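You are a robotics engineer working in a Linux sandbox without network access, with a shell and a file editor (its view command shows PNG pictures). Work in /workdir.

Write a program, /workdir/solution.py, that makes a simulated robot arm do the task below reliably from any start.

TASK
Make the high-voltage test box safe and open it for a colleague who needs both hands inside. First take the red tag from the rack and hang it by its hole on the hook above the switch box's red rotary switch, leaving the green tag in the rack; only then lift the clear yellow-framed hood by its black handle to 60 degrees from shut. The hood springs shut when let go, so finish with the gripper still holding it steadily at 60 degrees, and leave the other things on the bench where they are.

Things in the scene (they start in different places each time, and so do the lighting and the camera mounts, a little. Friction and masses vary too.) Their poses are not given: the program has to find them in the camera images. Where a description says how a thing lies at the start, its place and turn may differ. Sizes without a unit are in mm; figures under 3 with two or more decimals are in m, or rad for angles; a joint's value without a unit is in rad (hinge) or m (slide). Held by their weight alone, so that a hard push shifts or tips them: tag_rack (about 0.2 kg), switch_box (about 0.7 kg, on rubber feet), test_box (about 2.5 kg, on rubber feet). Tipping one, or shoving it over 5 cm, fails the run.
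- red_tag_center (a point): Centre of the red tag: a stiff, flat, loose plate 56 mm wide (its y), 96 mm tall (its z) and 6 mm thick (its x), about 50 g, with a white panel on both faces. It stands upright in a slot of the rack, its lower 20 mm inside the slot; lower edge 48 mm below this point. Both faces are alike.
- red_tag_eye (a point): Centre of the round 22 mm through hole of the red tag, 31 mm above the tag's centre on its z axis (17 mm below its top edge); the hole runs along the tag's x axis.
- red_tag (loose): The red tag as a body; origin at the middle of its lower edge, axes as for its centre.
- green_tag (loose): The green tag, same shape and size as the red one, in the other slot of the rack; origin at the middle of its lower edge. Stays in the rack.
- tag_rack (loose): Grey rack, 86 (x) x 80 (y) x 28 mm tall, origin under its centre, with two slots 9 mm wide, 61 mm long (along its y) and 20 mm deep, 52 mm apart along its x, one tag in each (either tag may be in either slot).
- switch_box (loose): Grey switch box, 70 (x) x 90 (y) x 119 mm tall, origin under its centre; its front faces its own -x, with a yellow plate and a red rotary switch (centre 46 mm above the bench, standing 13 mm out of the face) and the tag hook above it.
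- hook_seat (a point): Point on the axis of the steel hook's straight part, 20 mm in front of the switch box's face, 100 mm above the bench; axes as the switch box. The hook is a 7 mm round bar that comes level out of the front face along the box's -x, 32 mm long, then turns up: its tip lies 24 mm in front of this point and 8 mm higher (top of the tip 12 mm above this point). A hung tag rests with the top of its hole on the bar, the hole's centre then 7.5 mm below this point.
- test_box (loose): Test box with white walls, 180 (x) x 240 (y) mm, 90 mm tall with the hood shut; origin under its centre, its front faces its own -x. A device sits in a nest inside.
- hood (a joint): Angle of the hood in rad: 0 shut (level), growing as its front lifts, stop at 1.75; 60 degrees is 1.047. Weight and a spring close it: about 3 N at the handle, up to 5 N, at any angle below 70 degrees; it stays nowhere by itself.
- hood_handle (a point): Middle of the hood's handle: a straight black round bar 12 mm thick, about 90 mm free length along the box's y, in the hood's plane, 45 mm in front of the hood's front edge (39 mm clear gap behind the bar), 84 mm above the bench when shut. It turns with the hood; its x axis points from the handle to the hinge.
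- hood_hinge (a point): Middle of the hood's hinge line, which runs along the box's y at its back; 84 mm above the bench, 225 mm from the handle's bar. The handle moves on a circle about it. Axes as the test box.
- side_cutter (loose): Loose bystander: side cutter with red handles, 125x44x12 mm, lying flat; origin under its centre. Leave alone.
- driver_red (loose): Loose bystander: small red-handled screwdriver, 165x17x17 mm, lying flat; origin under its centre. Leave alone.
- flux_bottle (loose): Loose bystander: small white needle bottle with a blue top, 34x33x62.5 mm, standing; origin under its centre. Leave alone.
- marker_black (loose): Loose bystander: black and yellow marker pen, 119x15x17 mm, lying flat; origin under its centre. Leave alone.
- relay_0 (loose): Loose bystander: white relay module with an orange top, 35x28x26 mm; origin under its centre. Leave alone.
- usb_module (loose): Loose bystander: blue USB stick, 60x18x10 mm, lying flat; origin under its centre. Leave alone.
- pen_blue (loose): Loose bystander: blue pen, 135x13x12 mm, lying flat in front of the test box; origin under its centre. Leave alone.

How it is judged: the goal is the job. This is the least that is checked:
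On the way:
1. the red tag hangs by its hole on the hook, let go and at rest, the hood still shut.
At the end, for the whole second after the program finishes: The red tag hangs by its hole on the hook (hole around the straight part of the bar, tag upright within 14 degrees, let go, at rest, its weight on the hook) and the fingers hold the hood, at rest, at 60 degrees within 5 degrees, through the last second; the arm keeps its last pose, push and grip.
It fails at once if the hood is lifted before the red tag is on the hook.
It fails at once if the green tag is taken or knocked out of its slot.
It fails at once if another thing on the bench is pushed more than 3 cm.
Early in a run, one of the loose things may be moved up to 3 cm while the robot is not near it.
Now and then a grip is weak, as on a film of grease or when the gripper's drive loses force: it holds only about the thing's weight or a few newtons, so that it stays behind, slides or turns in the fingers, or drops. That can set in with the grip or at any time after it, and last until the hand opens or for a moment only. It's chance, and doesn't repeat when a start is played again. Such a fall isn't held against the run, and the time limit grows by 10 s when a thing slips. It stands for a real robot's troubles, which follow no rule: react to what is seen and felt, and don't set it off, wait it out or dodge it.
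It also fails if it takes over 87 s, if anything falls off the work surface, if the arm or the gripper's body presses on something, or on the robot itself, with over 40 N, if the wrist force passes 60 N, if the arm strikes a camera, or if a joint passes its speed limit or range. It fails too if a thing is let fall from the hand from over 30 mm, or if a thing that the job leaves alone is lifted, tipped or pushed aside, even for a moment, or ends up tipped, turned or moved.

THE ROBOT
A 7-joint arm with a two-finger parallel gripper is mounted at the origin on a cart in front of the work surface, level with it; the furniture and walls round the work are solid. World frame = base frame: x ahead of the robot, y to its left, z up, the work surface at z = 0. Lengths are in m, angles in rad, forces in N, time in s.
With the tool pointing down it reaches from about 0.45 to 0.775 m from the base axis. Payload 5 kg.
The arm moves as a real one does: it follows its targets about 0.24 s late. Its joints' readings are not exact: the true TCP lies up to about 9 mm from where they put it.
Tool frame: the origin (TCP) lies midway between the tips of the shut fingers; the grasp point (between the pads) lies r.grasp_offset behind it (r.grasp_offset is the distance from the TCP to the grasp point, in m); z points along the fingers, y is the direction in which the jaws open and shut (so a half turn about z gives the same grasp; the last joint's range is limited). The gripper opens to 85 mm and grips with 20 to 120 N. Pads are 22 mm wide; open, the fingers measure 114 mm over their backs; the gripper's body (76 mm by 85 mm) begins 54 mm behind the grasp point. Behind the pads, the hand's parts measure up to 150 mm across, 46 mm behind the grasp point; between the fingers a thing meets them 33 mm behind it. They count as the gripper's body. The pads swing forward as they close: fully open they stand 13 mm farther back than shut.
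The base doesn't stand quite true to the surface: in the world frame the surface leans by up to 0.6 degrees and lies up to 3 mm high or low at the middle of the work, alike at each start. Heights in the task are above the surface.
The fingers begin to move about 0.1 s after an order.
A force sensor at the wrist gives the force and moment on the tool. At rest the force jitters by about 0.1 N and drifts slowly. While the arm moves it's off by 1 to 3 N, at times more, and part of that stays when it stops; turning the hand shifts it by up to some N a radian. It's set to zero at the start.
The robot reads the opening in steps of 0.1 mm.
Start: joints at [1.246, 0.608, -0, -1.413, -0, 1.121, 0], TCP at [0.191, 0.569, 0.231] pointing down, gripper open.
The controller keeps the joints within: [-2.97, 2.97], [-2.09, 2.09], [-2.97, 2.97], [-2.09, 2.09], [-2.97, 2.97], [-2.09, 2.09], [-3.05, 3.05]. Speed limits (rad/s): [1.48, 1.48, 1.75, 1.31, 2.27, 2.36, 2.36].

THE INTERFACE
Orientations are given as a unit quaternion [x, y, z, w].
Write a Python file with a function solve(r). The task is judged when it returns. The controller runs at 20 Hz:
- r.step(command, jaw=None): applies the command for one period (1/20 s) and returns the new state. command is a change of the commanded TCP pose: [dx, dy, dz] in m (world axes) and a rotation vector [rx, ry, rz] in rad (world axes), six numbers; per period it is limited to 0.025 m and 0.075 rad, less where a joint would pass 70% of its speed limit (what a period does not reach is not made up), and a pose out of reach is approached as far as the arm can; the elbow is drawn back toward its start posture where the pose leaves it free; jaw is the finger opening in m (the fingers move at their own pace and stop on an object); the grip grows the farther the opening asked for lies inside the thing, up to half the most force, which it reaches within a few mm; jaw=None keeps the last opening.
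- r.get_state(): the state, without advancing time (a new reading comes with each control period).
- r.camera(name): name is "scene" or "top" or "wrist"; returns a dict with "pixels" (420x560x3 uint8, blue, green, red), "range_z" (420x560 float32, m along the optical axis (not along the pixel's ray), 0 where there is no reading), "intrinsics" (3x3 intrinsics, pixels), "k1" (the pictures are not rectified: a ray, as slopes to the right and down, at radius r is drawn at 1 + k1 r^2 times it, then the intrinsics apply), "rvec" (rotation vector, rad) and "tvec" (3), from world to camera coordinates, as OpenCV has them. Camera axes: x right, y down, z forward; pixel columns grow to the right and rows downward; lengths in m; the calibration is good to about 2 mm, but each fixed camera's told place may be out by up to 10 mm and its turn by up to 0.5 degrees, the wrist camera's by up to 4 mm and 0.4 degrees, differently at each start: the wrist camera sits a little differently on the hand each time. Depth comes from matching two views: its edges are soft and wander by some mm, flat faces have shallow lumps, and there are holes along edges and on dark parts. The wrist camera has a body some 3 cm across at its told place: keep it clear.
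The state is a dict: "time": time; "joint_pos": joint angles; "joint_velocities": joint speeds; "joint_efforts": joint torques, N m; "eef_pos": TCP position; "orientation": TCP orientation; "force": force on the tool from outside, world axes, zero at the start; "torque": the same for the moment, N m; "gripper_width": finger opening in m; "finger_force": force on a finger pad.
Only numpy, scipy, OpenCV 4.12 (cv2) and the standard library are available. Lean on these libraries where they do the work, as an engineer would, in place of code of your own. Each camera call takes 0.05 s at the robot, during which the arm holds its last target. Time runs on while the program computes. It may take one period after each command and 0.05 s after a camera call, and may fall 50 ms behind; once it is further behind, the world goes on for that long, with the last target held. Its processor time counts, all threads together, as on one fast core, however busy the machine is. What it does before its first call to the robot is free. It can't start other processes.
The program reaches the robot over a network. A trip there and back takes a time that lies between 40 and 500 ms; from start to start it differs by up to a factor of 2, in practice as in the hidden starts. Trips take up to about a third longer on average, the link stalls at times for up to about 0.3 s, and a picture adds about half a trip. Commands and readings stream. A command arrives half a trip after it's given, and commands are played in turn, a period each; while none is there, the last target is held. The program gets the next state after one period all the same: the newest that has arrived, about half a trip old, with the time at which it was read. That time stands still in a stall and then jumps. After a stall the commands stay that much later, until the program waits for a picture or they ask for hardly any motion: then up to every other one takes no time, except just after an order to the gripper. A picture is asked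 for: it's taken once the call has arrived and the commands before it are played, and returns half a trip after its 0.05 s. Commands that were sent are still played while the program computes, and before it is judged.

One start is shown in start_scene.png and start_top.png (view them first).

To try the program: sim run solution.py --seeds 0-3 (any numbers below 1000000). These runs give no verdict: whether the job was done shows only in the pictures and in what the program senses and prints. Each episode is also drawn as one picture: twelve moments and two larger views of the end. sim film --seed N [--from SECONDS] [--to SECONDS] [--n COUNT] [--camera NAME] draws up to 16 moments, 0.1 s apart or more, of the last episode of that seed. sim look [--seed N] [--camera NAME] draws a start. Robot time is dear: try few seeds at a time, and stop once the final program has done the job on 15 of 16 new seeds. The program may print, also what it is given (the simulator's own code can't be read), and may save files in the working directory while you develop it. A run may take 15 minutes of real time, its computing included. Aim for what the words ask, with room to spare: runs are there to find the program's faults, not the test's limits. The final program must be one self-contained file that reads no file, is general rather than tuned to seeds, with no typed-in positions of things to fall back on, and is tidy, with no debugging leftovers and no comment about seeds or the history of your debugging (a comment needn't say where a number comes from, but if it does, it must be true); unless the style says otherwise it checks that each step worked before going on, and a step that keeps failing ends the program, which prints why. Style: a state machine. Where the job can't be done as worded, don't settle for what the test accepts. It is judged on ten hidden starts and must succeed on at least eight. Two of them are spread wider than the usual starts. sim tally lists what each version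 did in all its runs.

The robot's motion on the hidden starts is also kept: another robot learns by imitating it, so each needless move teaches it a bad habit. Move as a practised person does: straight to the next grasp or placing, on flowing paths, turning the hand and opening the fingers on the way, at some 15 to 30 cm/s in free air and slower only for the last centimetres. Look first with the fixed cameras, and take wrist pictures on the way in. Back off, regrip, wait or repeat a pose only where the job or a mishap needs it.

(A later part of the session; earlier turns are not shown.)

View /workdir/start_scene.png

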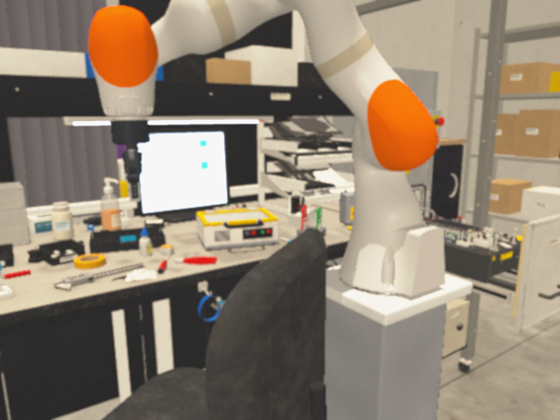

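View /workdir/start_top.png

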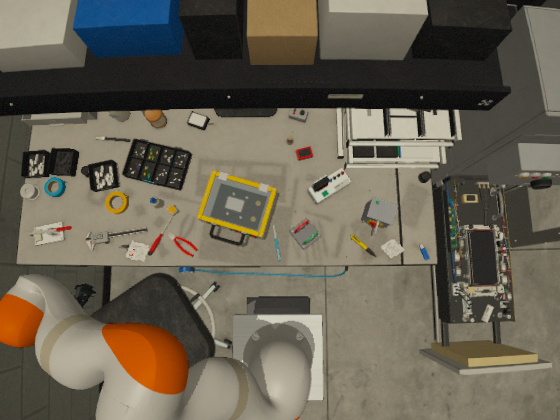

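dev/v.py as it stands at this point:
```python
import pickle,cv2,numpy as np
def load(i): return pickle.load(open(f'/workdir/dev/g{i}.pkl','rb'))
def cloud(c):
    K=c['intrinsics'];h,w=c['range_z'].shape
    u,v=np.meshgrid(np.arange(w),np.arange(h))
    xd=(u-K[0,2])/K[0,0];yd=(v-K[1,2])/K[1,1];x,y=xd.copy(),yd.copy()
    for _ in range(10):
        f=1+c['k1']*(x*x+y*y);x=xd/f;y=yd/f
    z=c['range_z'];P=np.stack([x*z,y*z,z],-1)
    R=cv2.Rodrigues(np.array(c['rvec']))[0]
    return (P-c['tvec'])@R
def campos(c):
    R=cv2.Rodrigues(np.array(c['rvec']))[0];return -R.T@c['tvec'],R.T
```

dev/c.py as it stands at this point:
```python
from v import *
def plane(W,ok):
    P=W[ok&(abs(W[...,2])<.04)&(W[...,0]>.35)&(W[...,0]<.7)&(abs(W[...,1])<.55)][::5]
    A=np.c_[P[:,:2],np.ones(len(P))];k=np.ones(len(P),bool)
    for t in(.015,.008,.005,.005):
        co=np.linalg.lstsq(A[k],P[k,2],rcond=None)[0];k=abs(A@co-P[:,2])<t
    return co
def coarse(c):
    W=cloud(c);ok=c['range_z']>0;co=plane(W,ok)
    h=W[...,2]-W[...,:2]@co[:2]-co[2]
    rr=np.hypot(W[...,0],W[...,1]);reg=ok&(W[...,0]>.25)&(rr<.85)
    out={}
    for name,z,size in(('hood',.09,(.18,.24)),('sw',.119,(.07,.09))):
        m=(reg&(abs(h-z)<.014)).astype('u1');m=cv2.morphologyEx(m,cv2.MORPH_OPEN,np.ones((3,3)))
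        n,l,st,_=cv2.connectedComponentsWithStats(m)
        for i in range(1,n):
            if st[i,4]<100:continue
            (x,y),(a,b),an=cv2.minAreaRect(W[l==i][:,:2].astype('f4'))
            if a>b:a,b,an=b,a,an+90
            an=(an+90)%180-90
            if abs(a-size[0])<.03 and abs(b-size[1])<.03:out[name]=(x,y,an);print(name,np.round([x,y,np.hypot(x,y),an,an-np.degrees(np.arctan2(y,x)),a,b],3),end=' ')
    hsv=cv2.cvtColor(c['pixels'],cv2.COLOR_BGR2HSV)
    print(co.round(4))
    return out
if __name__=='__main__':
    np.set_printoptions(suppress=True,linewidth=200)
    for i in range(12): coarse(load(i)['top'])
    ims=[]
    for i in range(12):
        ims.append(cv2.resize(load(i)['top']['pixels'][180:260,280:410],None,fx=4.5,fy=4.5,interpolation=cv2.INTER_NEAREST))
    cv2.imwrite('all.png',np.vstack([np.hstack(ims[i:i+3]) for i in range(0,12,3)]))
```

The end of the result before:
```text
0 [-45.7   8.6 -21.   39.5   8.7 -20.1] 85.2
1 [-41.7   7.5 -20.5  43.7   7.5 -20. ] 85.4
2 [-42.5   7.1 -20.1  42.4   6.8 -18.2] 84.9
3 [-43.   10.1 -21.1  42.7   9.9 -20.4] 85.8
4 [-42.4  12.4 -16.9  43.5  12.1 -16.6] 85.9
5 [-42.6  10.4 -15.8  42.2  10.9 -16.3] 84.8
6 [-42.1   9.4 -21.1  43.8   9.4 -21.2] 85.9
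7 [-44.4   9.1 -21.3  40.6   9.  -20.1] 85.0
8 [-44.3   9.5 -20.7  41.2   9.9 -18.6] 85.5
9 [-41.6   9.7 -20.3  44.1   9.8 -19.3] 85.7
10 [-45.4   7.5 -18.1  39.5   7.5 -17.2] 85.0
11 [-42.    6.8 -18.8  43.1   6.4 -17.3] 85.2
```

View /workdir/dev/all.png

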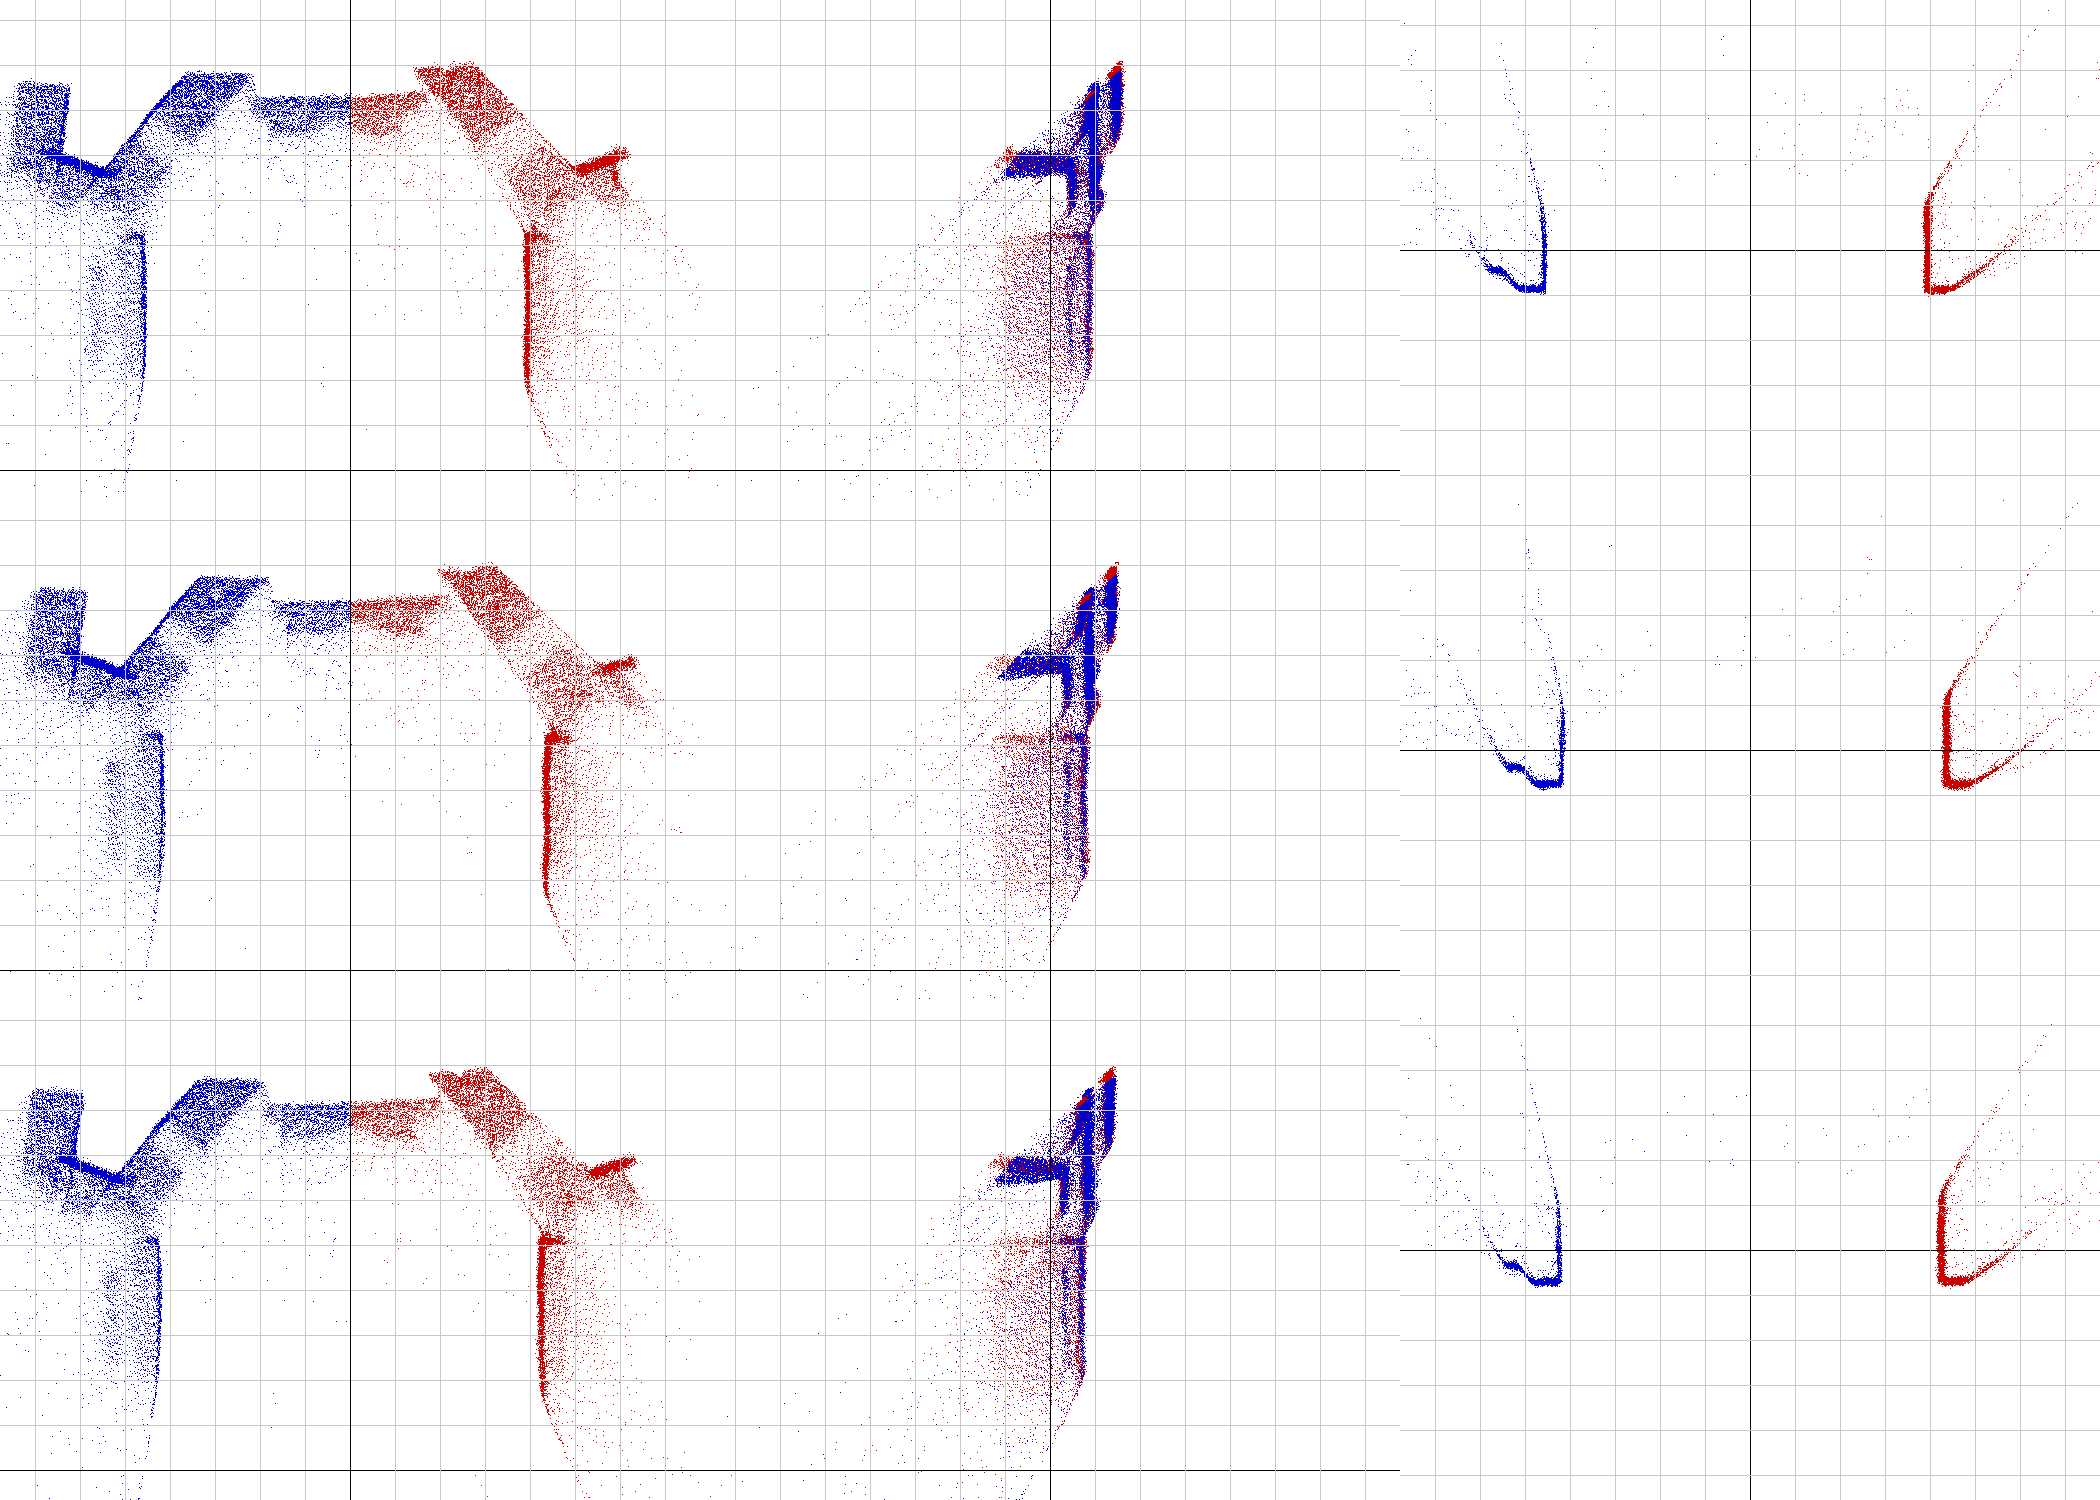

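```bash
cd /workdir/dev; cat > ex.py <<'E'
import numpy as np, cv2, pickle, os
from scipy.spatial.transform import Rotation as Ro
exec(open('/workdir/dev/v.py').read()); exec(open('/workdir/dev/c.py').read().replace('from v import *','').split("if __name__")[0])
def down(yaw): return Ro.from_euler('z',yaw)*Ro.from_euler('x',np.pi)
def tags(c):
    W=cloud(c);hsv=cv2.cvtColor(c['pixels'],cv2.COLOR_BGR2HSV);o,R=campos(c)
    c2=dict(c,range_z=np.ones_like(c['range_z']));D=cloud(c2)-o;G=o+D*((.085-o[2])/D[...,2])[...,None]
    reg=(G[...,0]>.3)&(G[...,0]<.65)&(abs(G[...,1])<.45)
    def blobs(m):
        n,l,st,_=cv2.connectedComponentsWithStats((m&reg).astype('u1'));out=[]
        for i in range(1,n):
            if st[i,4]>15:
                P=G[l==i][:,:2];u,s,vt=np.linalg.svd(P-P.mean(0),full_matrices=False)
                if .04<np.ptp(P@vt[0])<.09: out.append((P.mean(0),vt[0]))
        return out
    Rr=blobs(((hsv[...,0]<8)|(hsv[...,0]>170))&(hsv[...,1]>110));Gg=blobs((abs(hsv[...,0]-65.)<20)&(hsv[...,1]>90))
    a,b=min(((a,b) for a in Rr for b in Gg),key=lambda t:abs(np.linalg.norm(t[0][0]-t[1][0])-.052))
    return a[0],np.arctan(-a[1][0]/a[1][1])
def solve(r):
    log=[];pics=[];s=r.get_state();cp=s['eef_pos'].copy();cr=Ro.from_quat(s['orientation'])
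    def go(p,R,T,jaw=None,arc=False):
        nonlocal cp,cr
        p0,r0=cp.copy(),cr;rv=(R*r0.inv()).as_rotvec();n=int(T*20)
        for i in range(1,n+1):
            t=i/n;u=t*t*(3-2*t);q=p0+u*(p-p0);q[:2]*=(np.hypot(*p0[:2])*(1-u)+u*np.hypot(*p[:2]))/np.hypot(*q[:2]);Q=Ro.from_rotvec(rv*u)*r0
            s=r.step(np.r_[q-cp,(Q*cr.inv()).as_rotvec()],jaw);cp,cr=q,Q;log.append((cp.copy(),cr.as_quat(),s))
    def snap(n='wrist'):
        c=r.camera(n);c['s']=r.get_state();c['cmd']=(cp.copy(),cr.as_quat());pics.append(c);return c
    top=snap('top');o=coarse(top);p,yaw=tags(top);print(p,yaw)
    go(np.r_[p,.15],down(yaw),3.5);snap();go(cp,cr,.6);snap()
    x,y,a=o['sw'];a=np.radians(a);f=np.array([np.cos(a),np.sin(a)])
    go(np.r_[np.array([x,y])-f*.095,.17],down(a),1.8,.056);snap();go(cp-[0,0,.035],cr,.8);snap()
    go(cp+[0,0,.05],cr,.6)
    x,y,a=o['hood'];a=np.radians(a);f=np.array([np.cos(a),np.sin(a)])
    go(np.r_[np.array([x,y])-f*.135,.16],down(a+np.pi/2),3,.04);snap();go(cp,cr,.6);snap()
    i=0
    while os.path.exists(f'/workdir/dev/x{i}.pkl'): i+=1
    pickle.dump((log,pics),open(f'/workdir/dev/x{i}.pkl','wb'))
E
cd ..; sim run dev/ex.py --seeds 0-0;  sim run dev/ex.py --seeds 4-4; sim run dev/ex.py --seeds 6-6; cd dev; cat > f.py <<'E'
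from v import *
from scipy.spatial.transform import Rotation as Ro
np.set_printoptions(suppress=True,linewidth=200,precision=4)
rows=[]
for i in range(3):
    log,pics=pickle.load(open(f'x{i}.pkl','rb'))
    for c in pics[1:]:
        s=c['s'];p,R=campos(c);Rt=Ro.from_quat(s['orientation']).as_matrix()
        print(round(s['time'],2),s['eef_pos']-c['cmd'][0],(Ro.from_quat(s['orientation'])*Ro.from_quat(c['cmd'][1]).inv()).as_rotvec(),Rt.T@(p-s['eef_pos']),s['joint_pos'].round(2),s['force'].round(1))
    rows.append(np.hstack([pics[k]['pixels'] for k in(1,3,4,5)]))
    if i<2:
        zz=[]
        for k in(1,3,4,5):
            z=cv2.applyColorMap(np.clip((cloud(pics[k])[...,2]+.02)/.16*255,0,255).astype('u1'),cv2.COLORMAP_TURBO);z[pics[k]['range_z']==0]=0;zz.append(z)
        rows.append(np.hstack(zz))
cv2.imwrite('all.png',np.vstack(rows))
for cp,q,s in log[:90:4]: print(round(s['time'],3),cp,s['eef_pos'],s['joint_velocities'].round(2),s['force'].round(1))
E
python3 f.py
```

View /workdir/dev/all.png

```text
seed 0: ran (13.84 s, 0.09 s of it while the program computed)
  peaks (forces smoothed over 0.04 s; joint_speed as a share of its limit): {'wrist_N': 1.13, 'joint_speed': 0.51}
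  printed:
    hood [  0.509   0.195   0.545  -3.705 -24.633   0.179   0.238] sw [  0.471  -0.411   0.625 -16.492  24.601   0.068   0.089] [0.0003 0.008  0.0024]
    [ 0.52670806 -0.28271848] -0.05491623935076858
seed 0 drawn, picture: /workdir/pics/film_13_0.png
1 run
seed 4: ran (14.27 s, 0.05 s of it while the program computed)
  peaks (forces smoothed over 0.04 s; joint_speed as a share of its limit): {'wrist_N': 1.07, 'joint_speed': 0.54}
  printed:
    hood [  0.553   0.095   0.561 -17.365 -27.068   0.182   0.236] sw [  0.509  -0.46    0.686 -11.219  30.852   0.064   0.093] [ 0.0021  0.0063 -0.0041]
    [ 0.46260351 -0.20854406] 0.09145507324343016
seed 4 drawn, picture: /workdir/pics/film_14_4.png
1 run
seed 6: ran (14.26 s, 0.06 s of it while the program computed)
  peaks (forces smoothed over 0.04 s; joint_speed as a share of its limit): {'wrist_N': 1.13, 'joint_speed': 0.53}
  printed:
    hood [  0.595   0.07    0.599  -4.942 -11.667   0.181   0.234] sw [  0.525  -0.316   0.612 -44.46  -13.429   0.077   0.086] [ 0.0153  0.003  -0.0087]
    [ 0.43153435 -0.18464426] -0.20607898728249932
seed 6 drawn, picture: /workdir/pics/film_15_6.png
1 run
3.99 [-0.0176  0.0549  0.0039] [-0.0001  0.0001  0.0105] [ 0.0784 -0.0254 -0.1433] [-0.25  0.63 -0.24 -1.62  0.18  0.91 -0.51] [ 5.3 -6.   0.2]
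4.8 [-0.0199  0.0506  0.0033] [0. 0. 0.] [ 0.0763 -0.0195 -0.1425] [-0.29  0.63 -0.2  -1.62  0.15  0.91 -0.48] [ 5.8 -6.1 -0.2]
6.82 [-0.0153  0.0529  0.0027] [-0.      0.0001  0.0065] [ 0.0802 -0.0239 -0.1419] [-0.6   0.48 -0.18 -1.81  0.11  0.86 -0.54] [ 5.3 -8.3 -0.2]
7.83 [-0.0199  0.0506  0.0072] [0.     0.0002 0.    ] [ 0.0763 -0.0195 -0.1466] [-0.64  0.52 -0.14 -1.84  0.09  0.79 -0.54] [ 5.8 -7.6 -0.3]
11.68 [-0.0158  0.0457  0.0035] [-0.0001  0.     -0.0209] [ 0.0722 -0.0137 -0.1428] [ 0.29  0.41  0.39 -1.98 -0.21  0.79 -0.69] [-2.1 -0.   0.4]
12.49 [-0.0199  0.0506  0.0033] [-0.0001 -0.0001 -0.    ] [ 0.0763 -0.0196 -0.1425] [ 0.31  0.41  0.37 -1.99 -0.2   0.78 -0.7 ] [-1.7  0.2  0. ]
3.97 [0.0018 0.0124 0.0014] [-0.      0.0001  0.0132] [ 0.0783 -0.0227 -0.143 ] [-0.21  0.54 -0.25 -1.79  0.17  0.83 -0.64] [-0.4  2.7 -0.6]
4.97 [-0.0021  0.0062  0.0004] [-0.      0.     -0.0001] [ 0.0763 -0.0196 -0.1425] [-0.26  0.53 -0.2  -1.8   0.14  0.82 -0.62] [ 0.1  3.8 -0. ]
7.06 [-0.0003  0.0114 -0.0001] [-0.0001  0.      0.0071] [ 0.0773 -0.0276 -0.1419] [-0.69  0.68 -0.18 -1.47  0.13  1.   -0.7 ] [0.4 3.7 0.4]
8.14 [-0.0022  0.0062  0.004 ] [ 0.      0.0002 -0.    ] [ 0.0763 -0.0195 -0.1471] [-0.73  0.73 -0.13 -1.48  0.1   0.94 -0.69] [ 0.7  4.1 -0.2]
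12.03 [0.001  0.0015 0.0007] [ 0.     -0.     -0.0142] [ 0.0718 -0.0122 -0.1429] [ 0.08  0.42  0.28 -1.96 -0.16  0.78 -0.81] [ 0.  -0.2 -0.2]
12.88 [-0.0021  0.0062  0.0005] [-0.     -0.     -0.0001] [ 0.0763 -0.0195 -0.1425] [ 0.1   0.42  0.27 -1.96 -0.15  0.78 -0.81] [0.4 0.1 0.1]
4.16 [0.0029 0.0043 0.0006] [0.     0.     0.0117] [ 0.0783 -0.0258 -0.1433] [-0.14  0.49 -0.31 -1.89  0.2   0.79 -0.37] [ 2.3 -5.  -0.3]
4.99 [-0.  0. -0.] [ 0.0001  0.     -0.    ] [ 0.0763 -0.0196 -0.1425] [-0.19  0.48 -0.27 -1.9   0.18  0.79 -0.35] [ 2.2 -5.  -0.1]
7.03 [-0.0007  0.0019 -0.0006] [-0.0001 -0.0001  0.0174] [ 0.0742 -0.0216 -0.142 ] [-0.29  0.54 -0.27 -1.74  0.18  0.89  0.12] [ 0.8 -6.7  0.2]
8.07 [-0.     -0.      0.0042] [-0.      0.0002 -0.    ] [ 0.0763 -0.0196 -0.1464] [-0.35  0.58 -0.2  -1.75  0.15  0.82  0.16] [ 0.8 -7.3 -0.7]
11.93 [ 0.0011 -0.0032  0.0002] [ 0.      0.0001 -0.0236] [ 0.0731 -0.0157 -0.1429] [-0.11  0.47  0.34 -1.9  -0.21  0.81 -1.11] [-0.6  0.2  0.3]
12.9 [-0.  0. -0.] [ 0.      0.0001 -0.    ] [ 0.0763 -0.0195 -0.1426] [-0.07  0.46  0.31 -1.9  -0.19  0.81 -1.15] [-1.1  0.1  0.1]
0.275 [0.1917 0.5684 0.2313] [0.1914 0.5686 0.2313] [ 0.  0.  0.  0.  0. -0.  0.] [-0.   0.   0.1]
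0.475 [0.1974 0.5646 0.2301] [0.1915 0.5686 0.2313] [-0. -0. -0. -0.  0. -0.  0.] [ 0.  -0.  -0.1]
0.675 [0.2104 0.5556 0.2276] [0.1935 0.5672 0.2309] [-0.03 -0.01 -0.02 -0.03  0.01 -0.02  0.03] [-0.1  0.1 -0. ]
0.875 [0.2306 0.541  0.224 ] [0.2012 0.562  0.2294] [-0.08 -0.03 -0.05 -0.07  0.03 -0.05  0.06] [0.5 0.2 0.2]
0.95 [0.2584 0.5199 0.2193] [0.2058 0.5588 0.2285] [-0.09 -0.03 -0.06 -0.09  0.04 -0.06  0.07] [-0.5  1.4 -0.7]
1.275 [0.294  0.4904 0.2138] [0.231  0.5409 0.224 ] [-0.06 -0.02 -0.04 -0.06  0.02 -0.03  0.03] [ 1.6 -1.3  0.1]
1.467 [0.3369 0.4497 0.2076] [0.2414 0.533  0.2221] [-0.14 -0.03 -0.07 -0.1   0.04 -0.07  0.05] [-0.1  0.9  0.2]
1.667 [0.3851 0.3946 0.201 ] [0.267  0.5134 0.218 ] [-0.26 -0.05 -0.12 -0.16  0.07 -0.1   0.04] [-1.3  0.   0.4]
1.875 [0.4334 0.3226 0.1941] [0.305  0.481  0.2123] [-0.37 -0.06 -0.14 -0.19  0.09 -0.12 -0.02] [-0.5  0.1 -0.3]
2.067 [0.4739 0.2352 0.1872] [0.3472 0.4395 0.2064] [-0.49 -0.06 -0.16 -0.2   0.1  -0.13 -0.11] [ 0.4 -0.7 -0.6]
2.275 [0.4987 0.1401 0.1803] [0.3976 0.3787 0.1995] [-0.61 -0.05 -0.17 -0.21  0.1  -0.14 -0.23] [ 2.6 -0.2  0.2]
2.442 [0.5051 0.0488 0.1737] [0.4369 0.3172 0.1938] [-0.71 -0.05 -0.17 -0.21  0.11 -0.14 -0.32] [ 1.6 -1.8 -0. ]
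2.675 [ 0.4968 -0.0287  0.1676] [0.481  0.2152 0.1857] [-0.78 -0.04 -0.17 -0.2   0.1  -0.14 -0.39] [ 3.  -1.1 -0.3]
2.875 [ 0.4807 -0.0886  0.1621] [0.5015 0.1218 0.1789] [-0.77 -0.04 -0.15 -0.19  0.1  -0.13 -0.38] [ 2.7 -3.3 -0.9]
3.075 [ 0.4629 -0.1314  0.1574] [0.5045 0.0344 0.1725] [-0.69 -0.03 -0.12 -0.18  0.08 -0.12 -0.31] [ 4.  -2.8  0.9]
3.275 [ 0.4475 -0.1601  0.1537] [ 0.4945 -0.0388  0.1665] [-0.58 -0.03 -0.08 -0.16  0.06 -0.11 -0.21] [ 2.1 -6.3  0.3]
3.475 [ 0.4367 -0.1772  0.1512] [ 0.4781 -0.0951  0.1612] [-0.46 -0.02 -0.06 -0.13  0.04 -0.1  -0.12] [ 2.  -4.3  0.1]
3.658 [ 0.4317 -0.1843  0.15  ] [ 0.4622 -0.1325  0.1571] [-0.36 -0.02 -0.02 -0.11  0.02 -0.08 -0.05] [ 1.5 -5.2 -0.2]
4.308 [ 0.4315 -0.1846  0.15  ] [ 0.4325 -0.1833  0.1502] [-0.03 -0.    0.01 -0.01 -0.   -0.01  0.01] [ 2.1 -4.7  0.1]
4.508 [ 0.4315 -0.1846  0.15  ] [ 0.4317 -0.1843  0.15  ] [-0.05 -0.01  0.06 -0.   -0.04 -0.    0.03] [ 2.2 -5.1  0. ]
4.708 [ 0.4315 -0.1846  0.15  ] [ 0.4315 -0.1846  0.15  ] [-0.05 -0.01  0.07 -0.   -0.04 -0.01  0.04] [ 2.2 -5.  -0. ]
5.142 [ 0.4321 -0.1859  0.1504] [ 0.4315 -0.1846  0.15  ] [-0.02 -0.    0.02 -0.   -0.02 -0.    0.01] [ 2.2 -5.  -0.1]
5.333 [ 0.4342 -0.1911  0.152 ] [ 0.4316 -0.1849  0.1501] [-0.03  0.    0.02  0.01 -0.01  0.01  0.05] [ 2.  -4.8 -0.3]
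```

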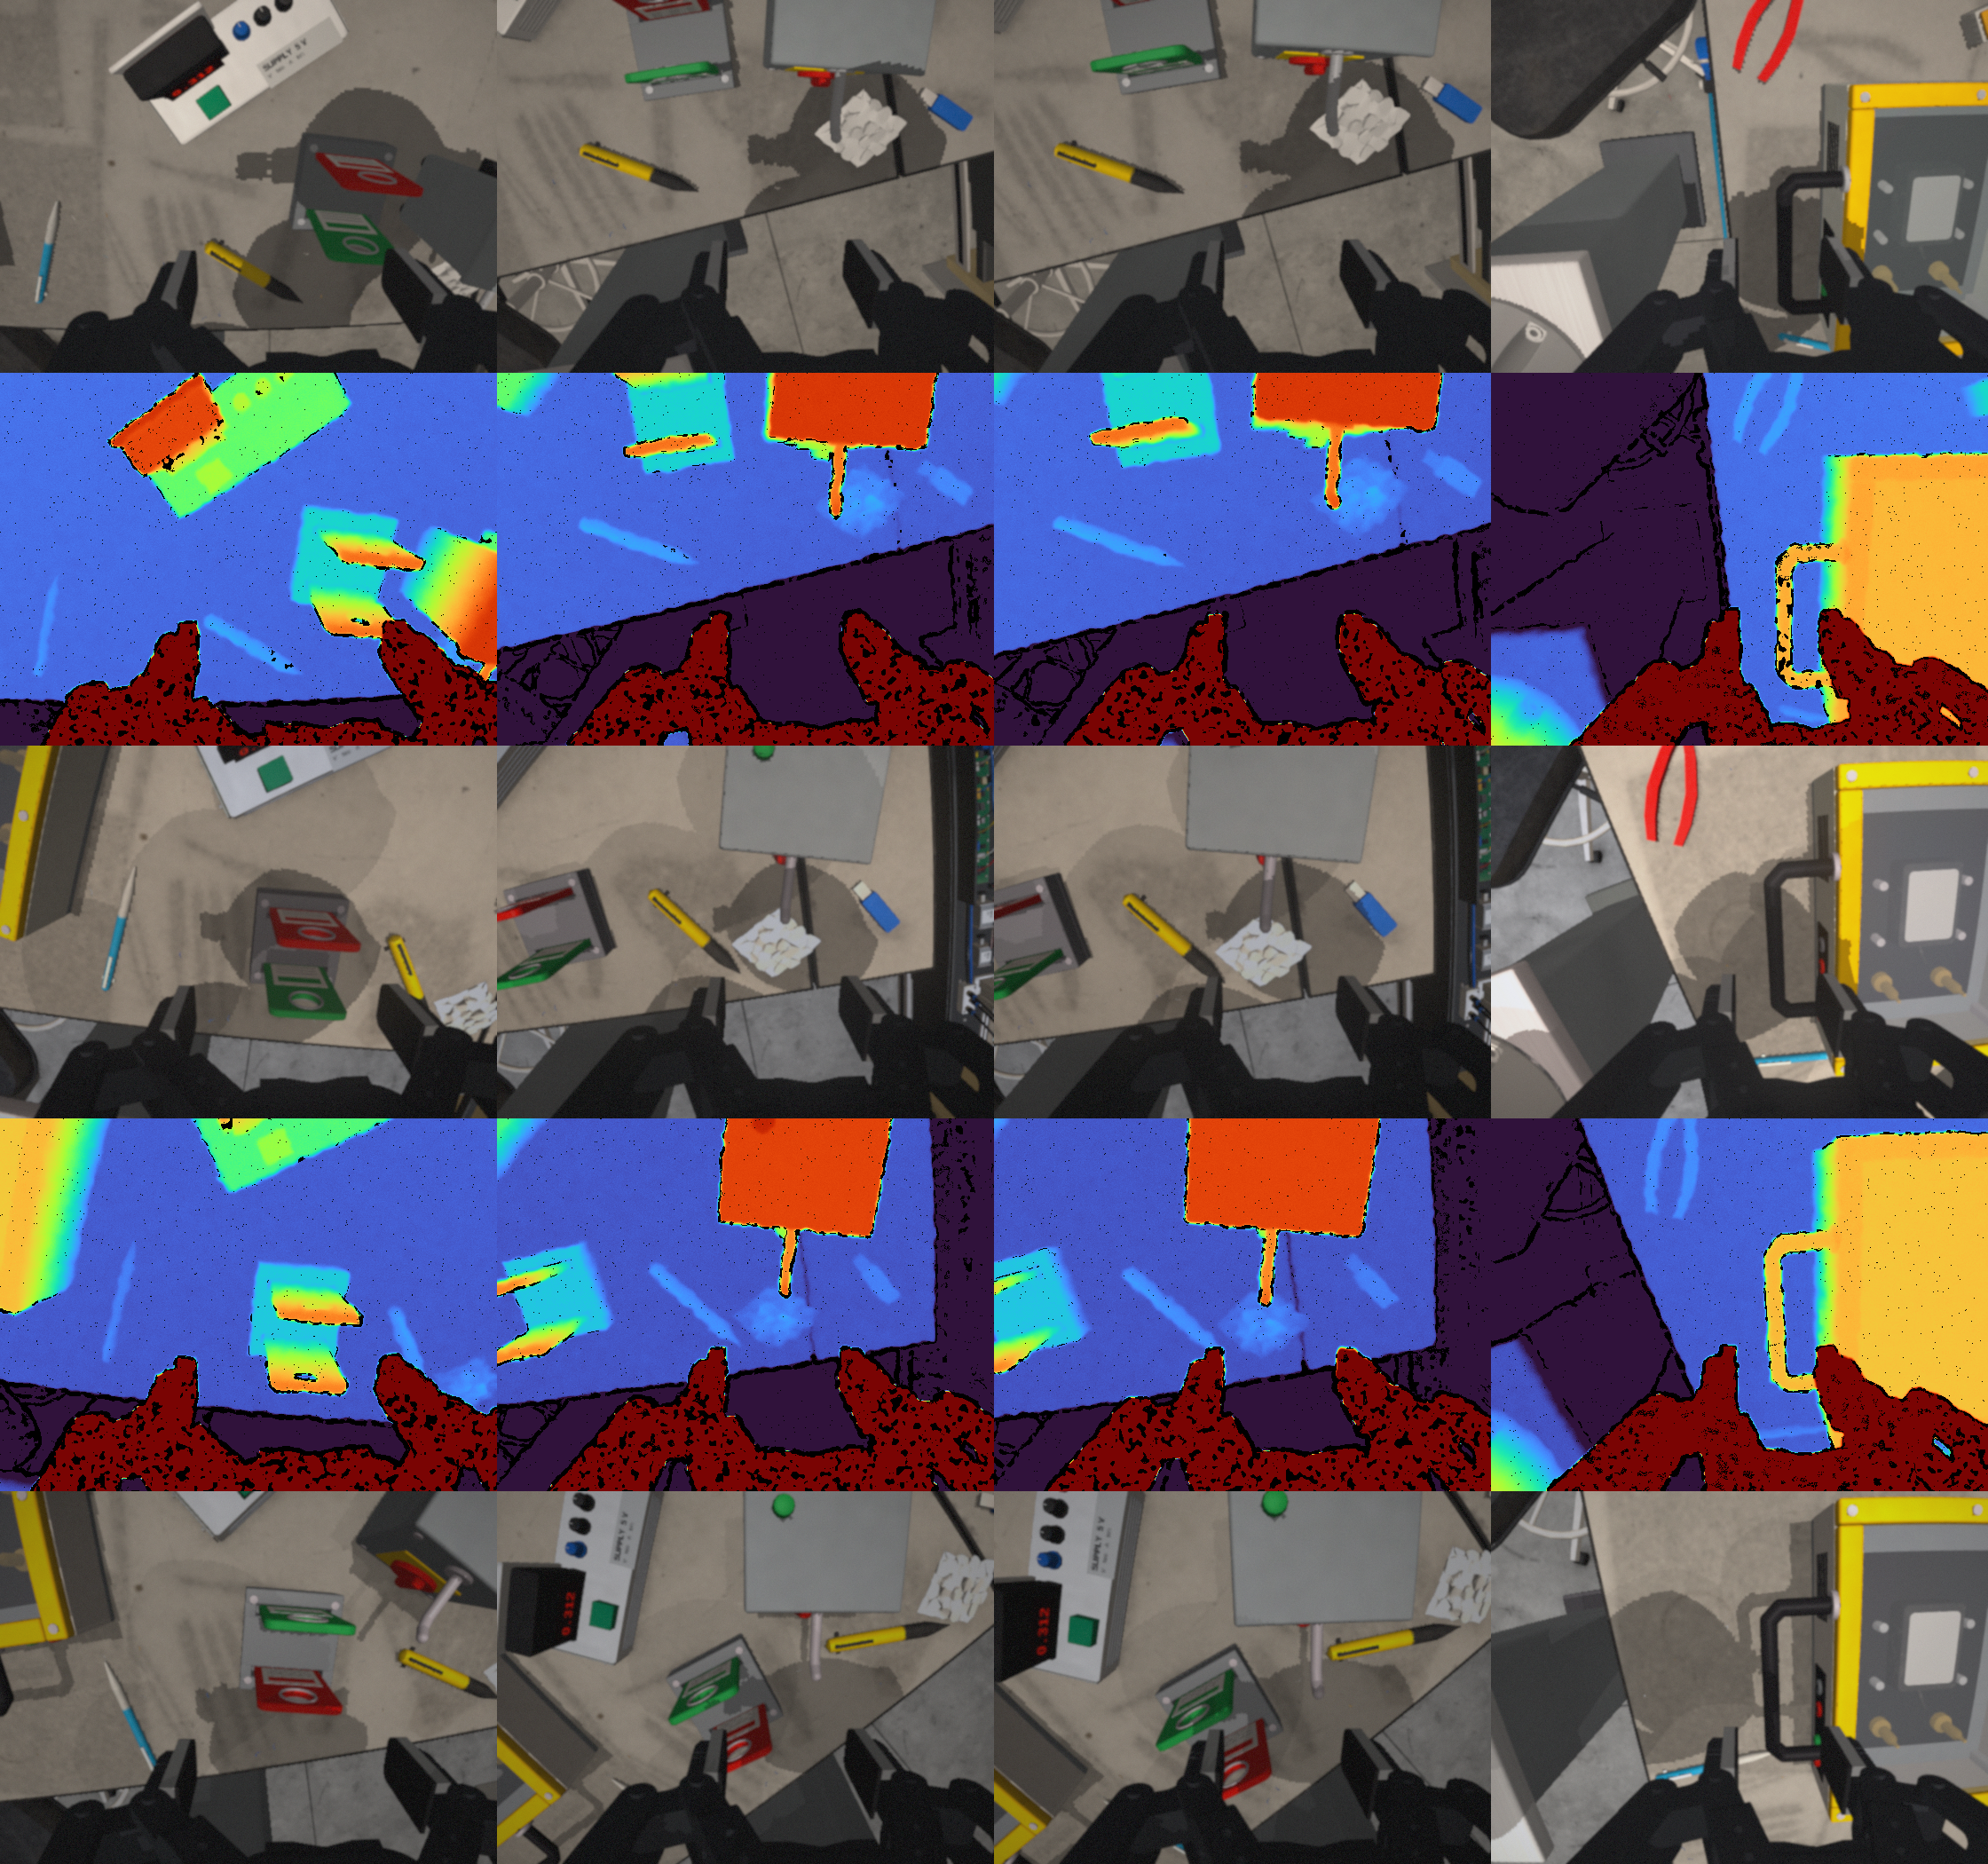

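```bash
cd /workdir/dev; cat > g.py <<'E'
from v import *
rows=[]
for i,k,(u,v) in((1,2,(280,150)),(2,2,(260,130)),(0,2,(330,130)),(1,4,(250,90))):
    c=pickle.load(open(f'x{i}.pkl','rb'))[1][k]
    a=c['pixels'][v:v+140,u:u+160];W=cloud(c)[v:v+140,u:u+160]
    z=cv2.applyColorMap(np.clip((W[...,2]+.02)/.16*255,0,255).astype('u1'),cv2.COLORMAP_TURBO);z[c['range_z'][v:v+140,u:u+160]==0]=0
    f=a.astype('f4');red=(f[...,2]-np.maximum(f[...,0],f[...,1]))/(f[...,2]+10)
    rows.append(np.hstack([(255*(a/255)**.7).astype('u1'),z,cv2.applyColorMap(np.clip(red*255,0,255).astype('u1'),cv2.COLORMAP_TURBO)]))
cv2.imwrite('all.png',cv2.resize(np.vstack(rows),None,fx=3,fy=3,interpolation=cv2.INTER_NEAREST))
E
python3 g.py
```

View /workdir/dev/all.png

View /workdir/pics/film_15_6.png

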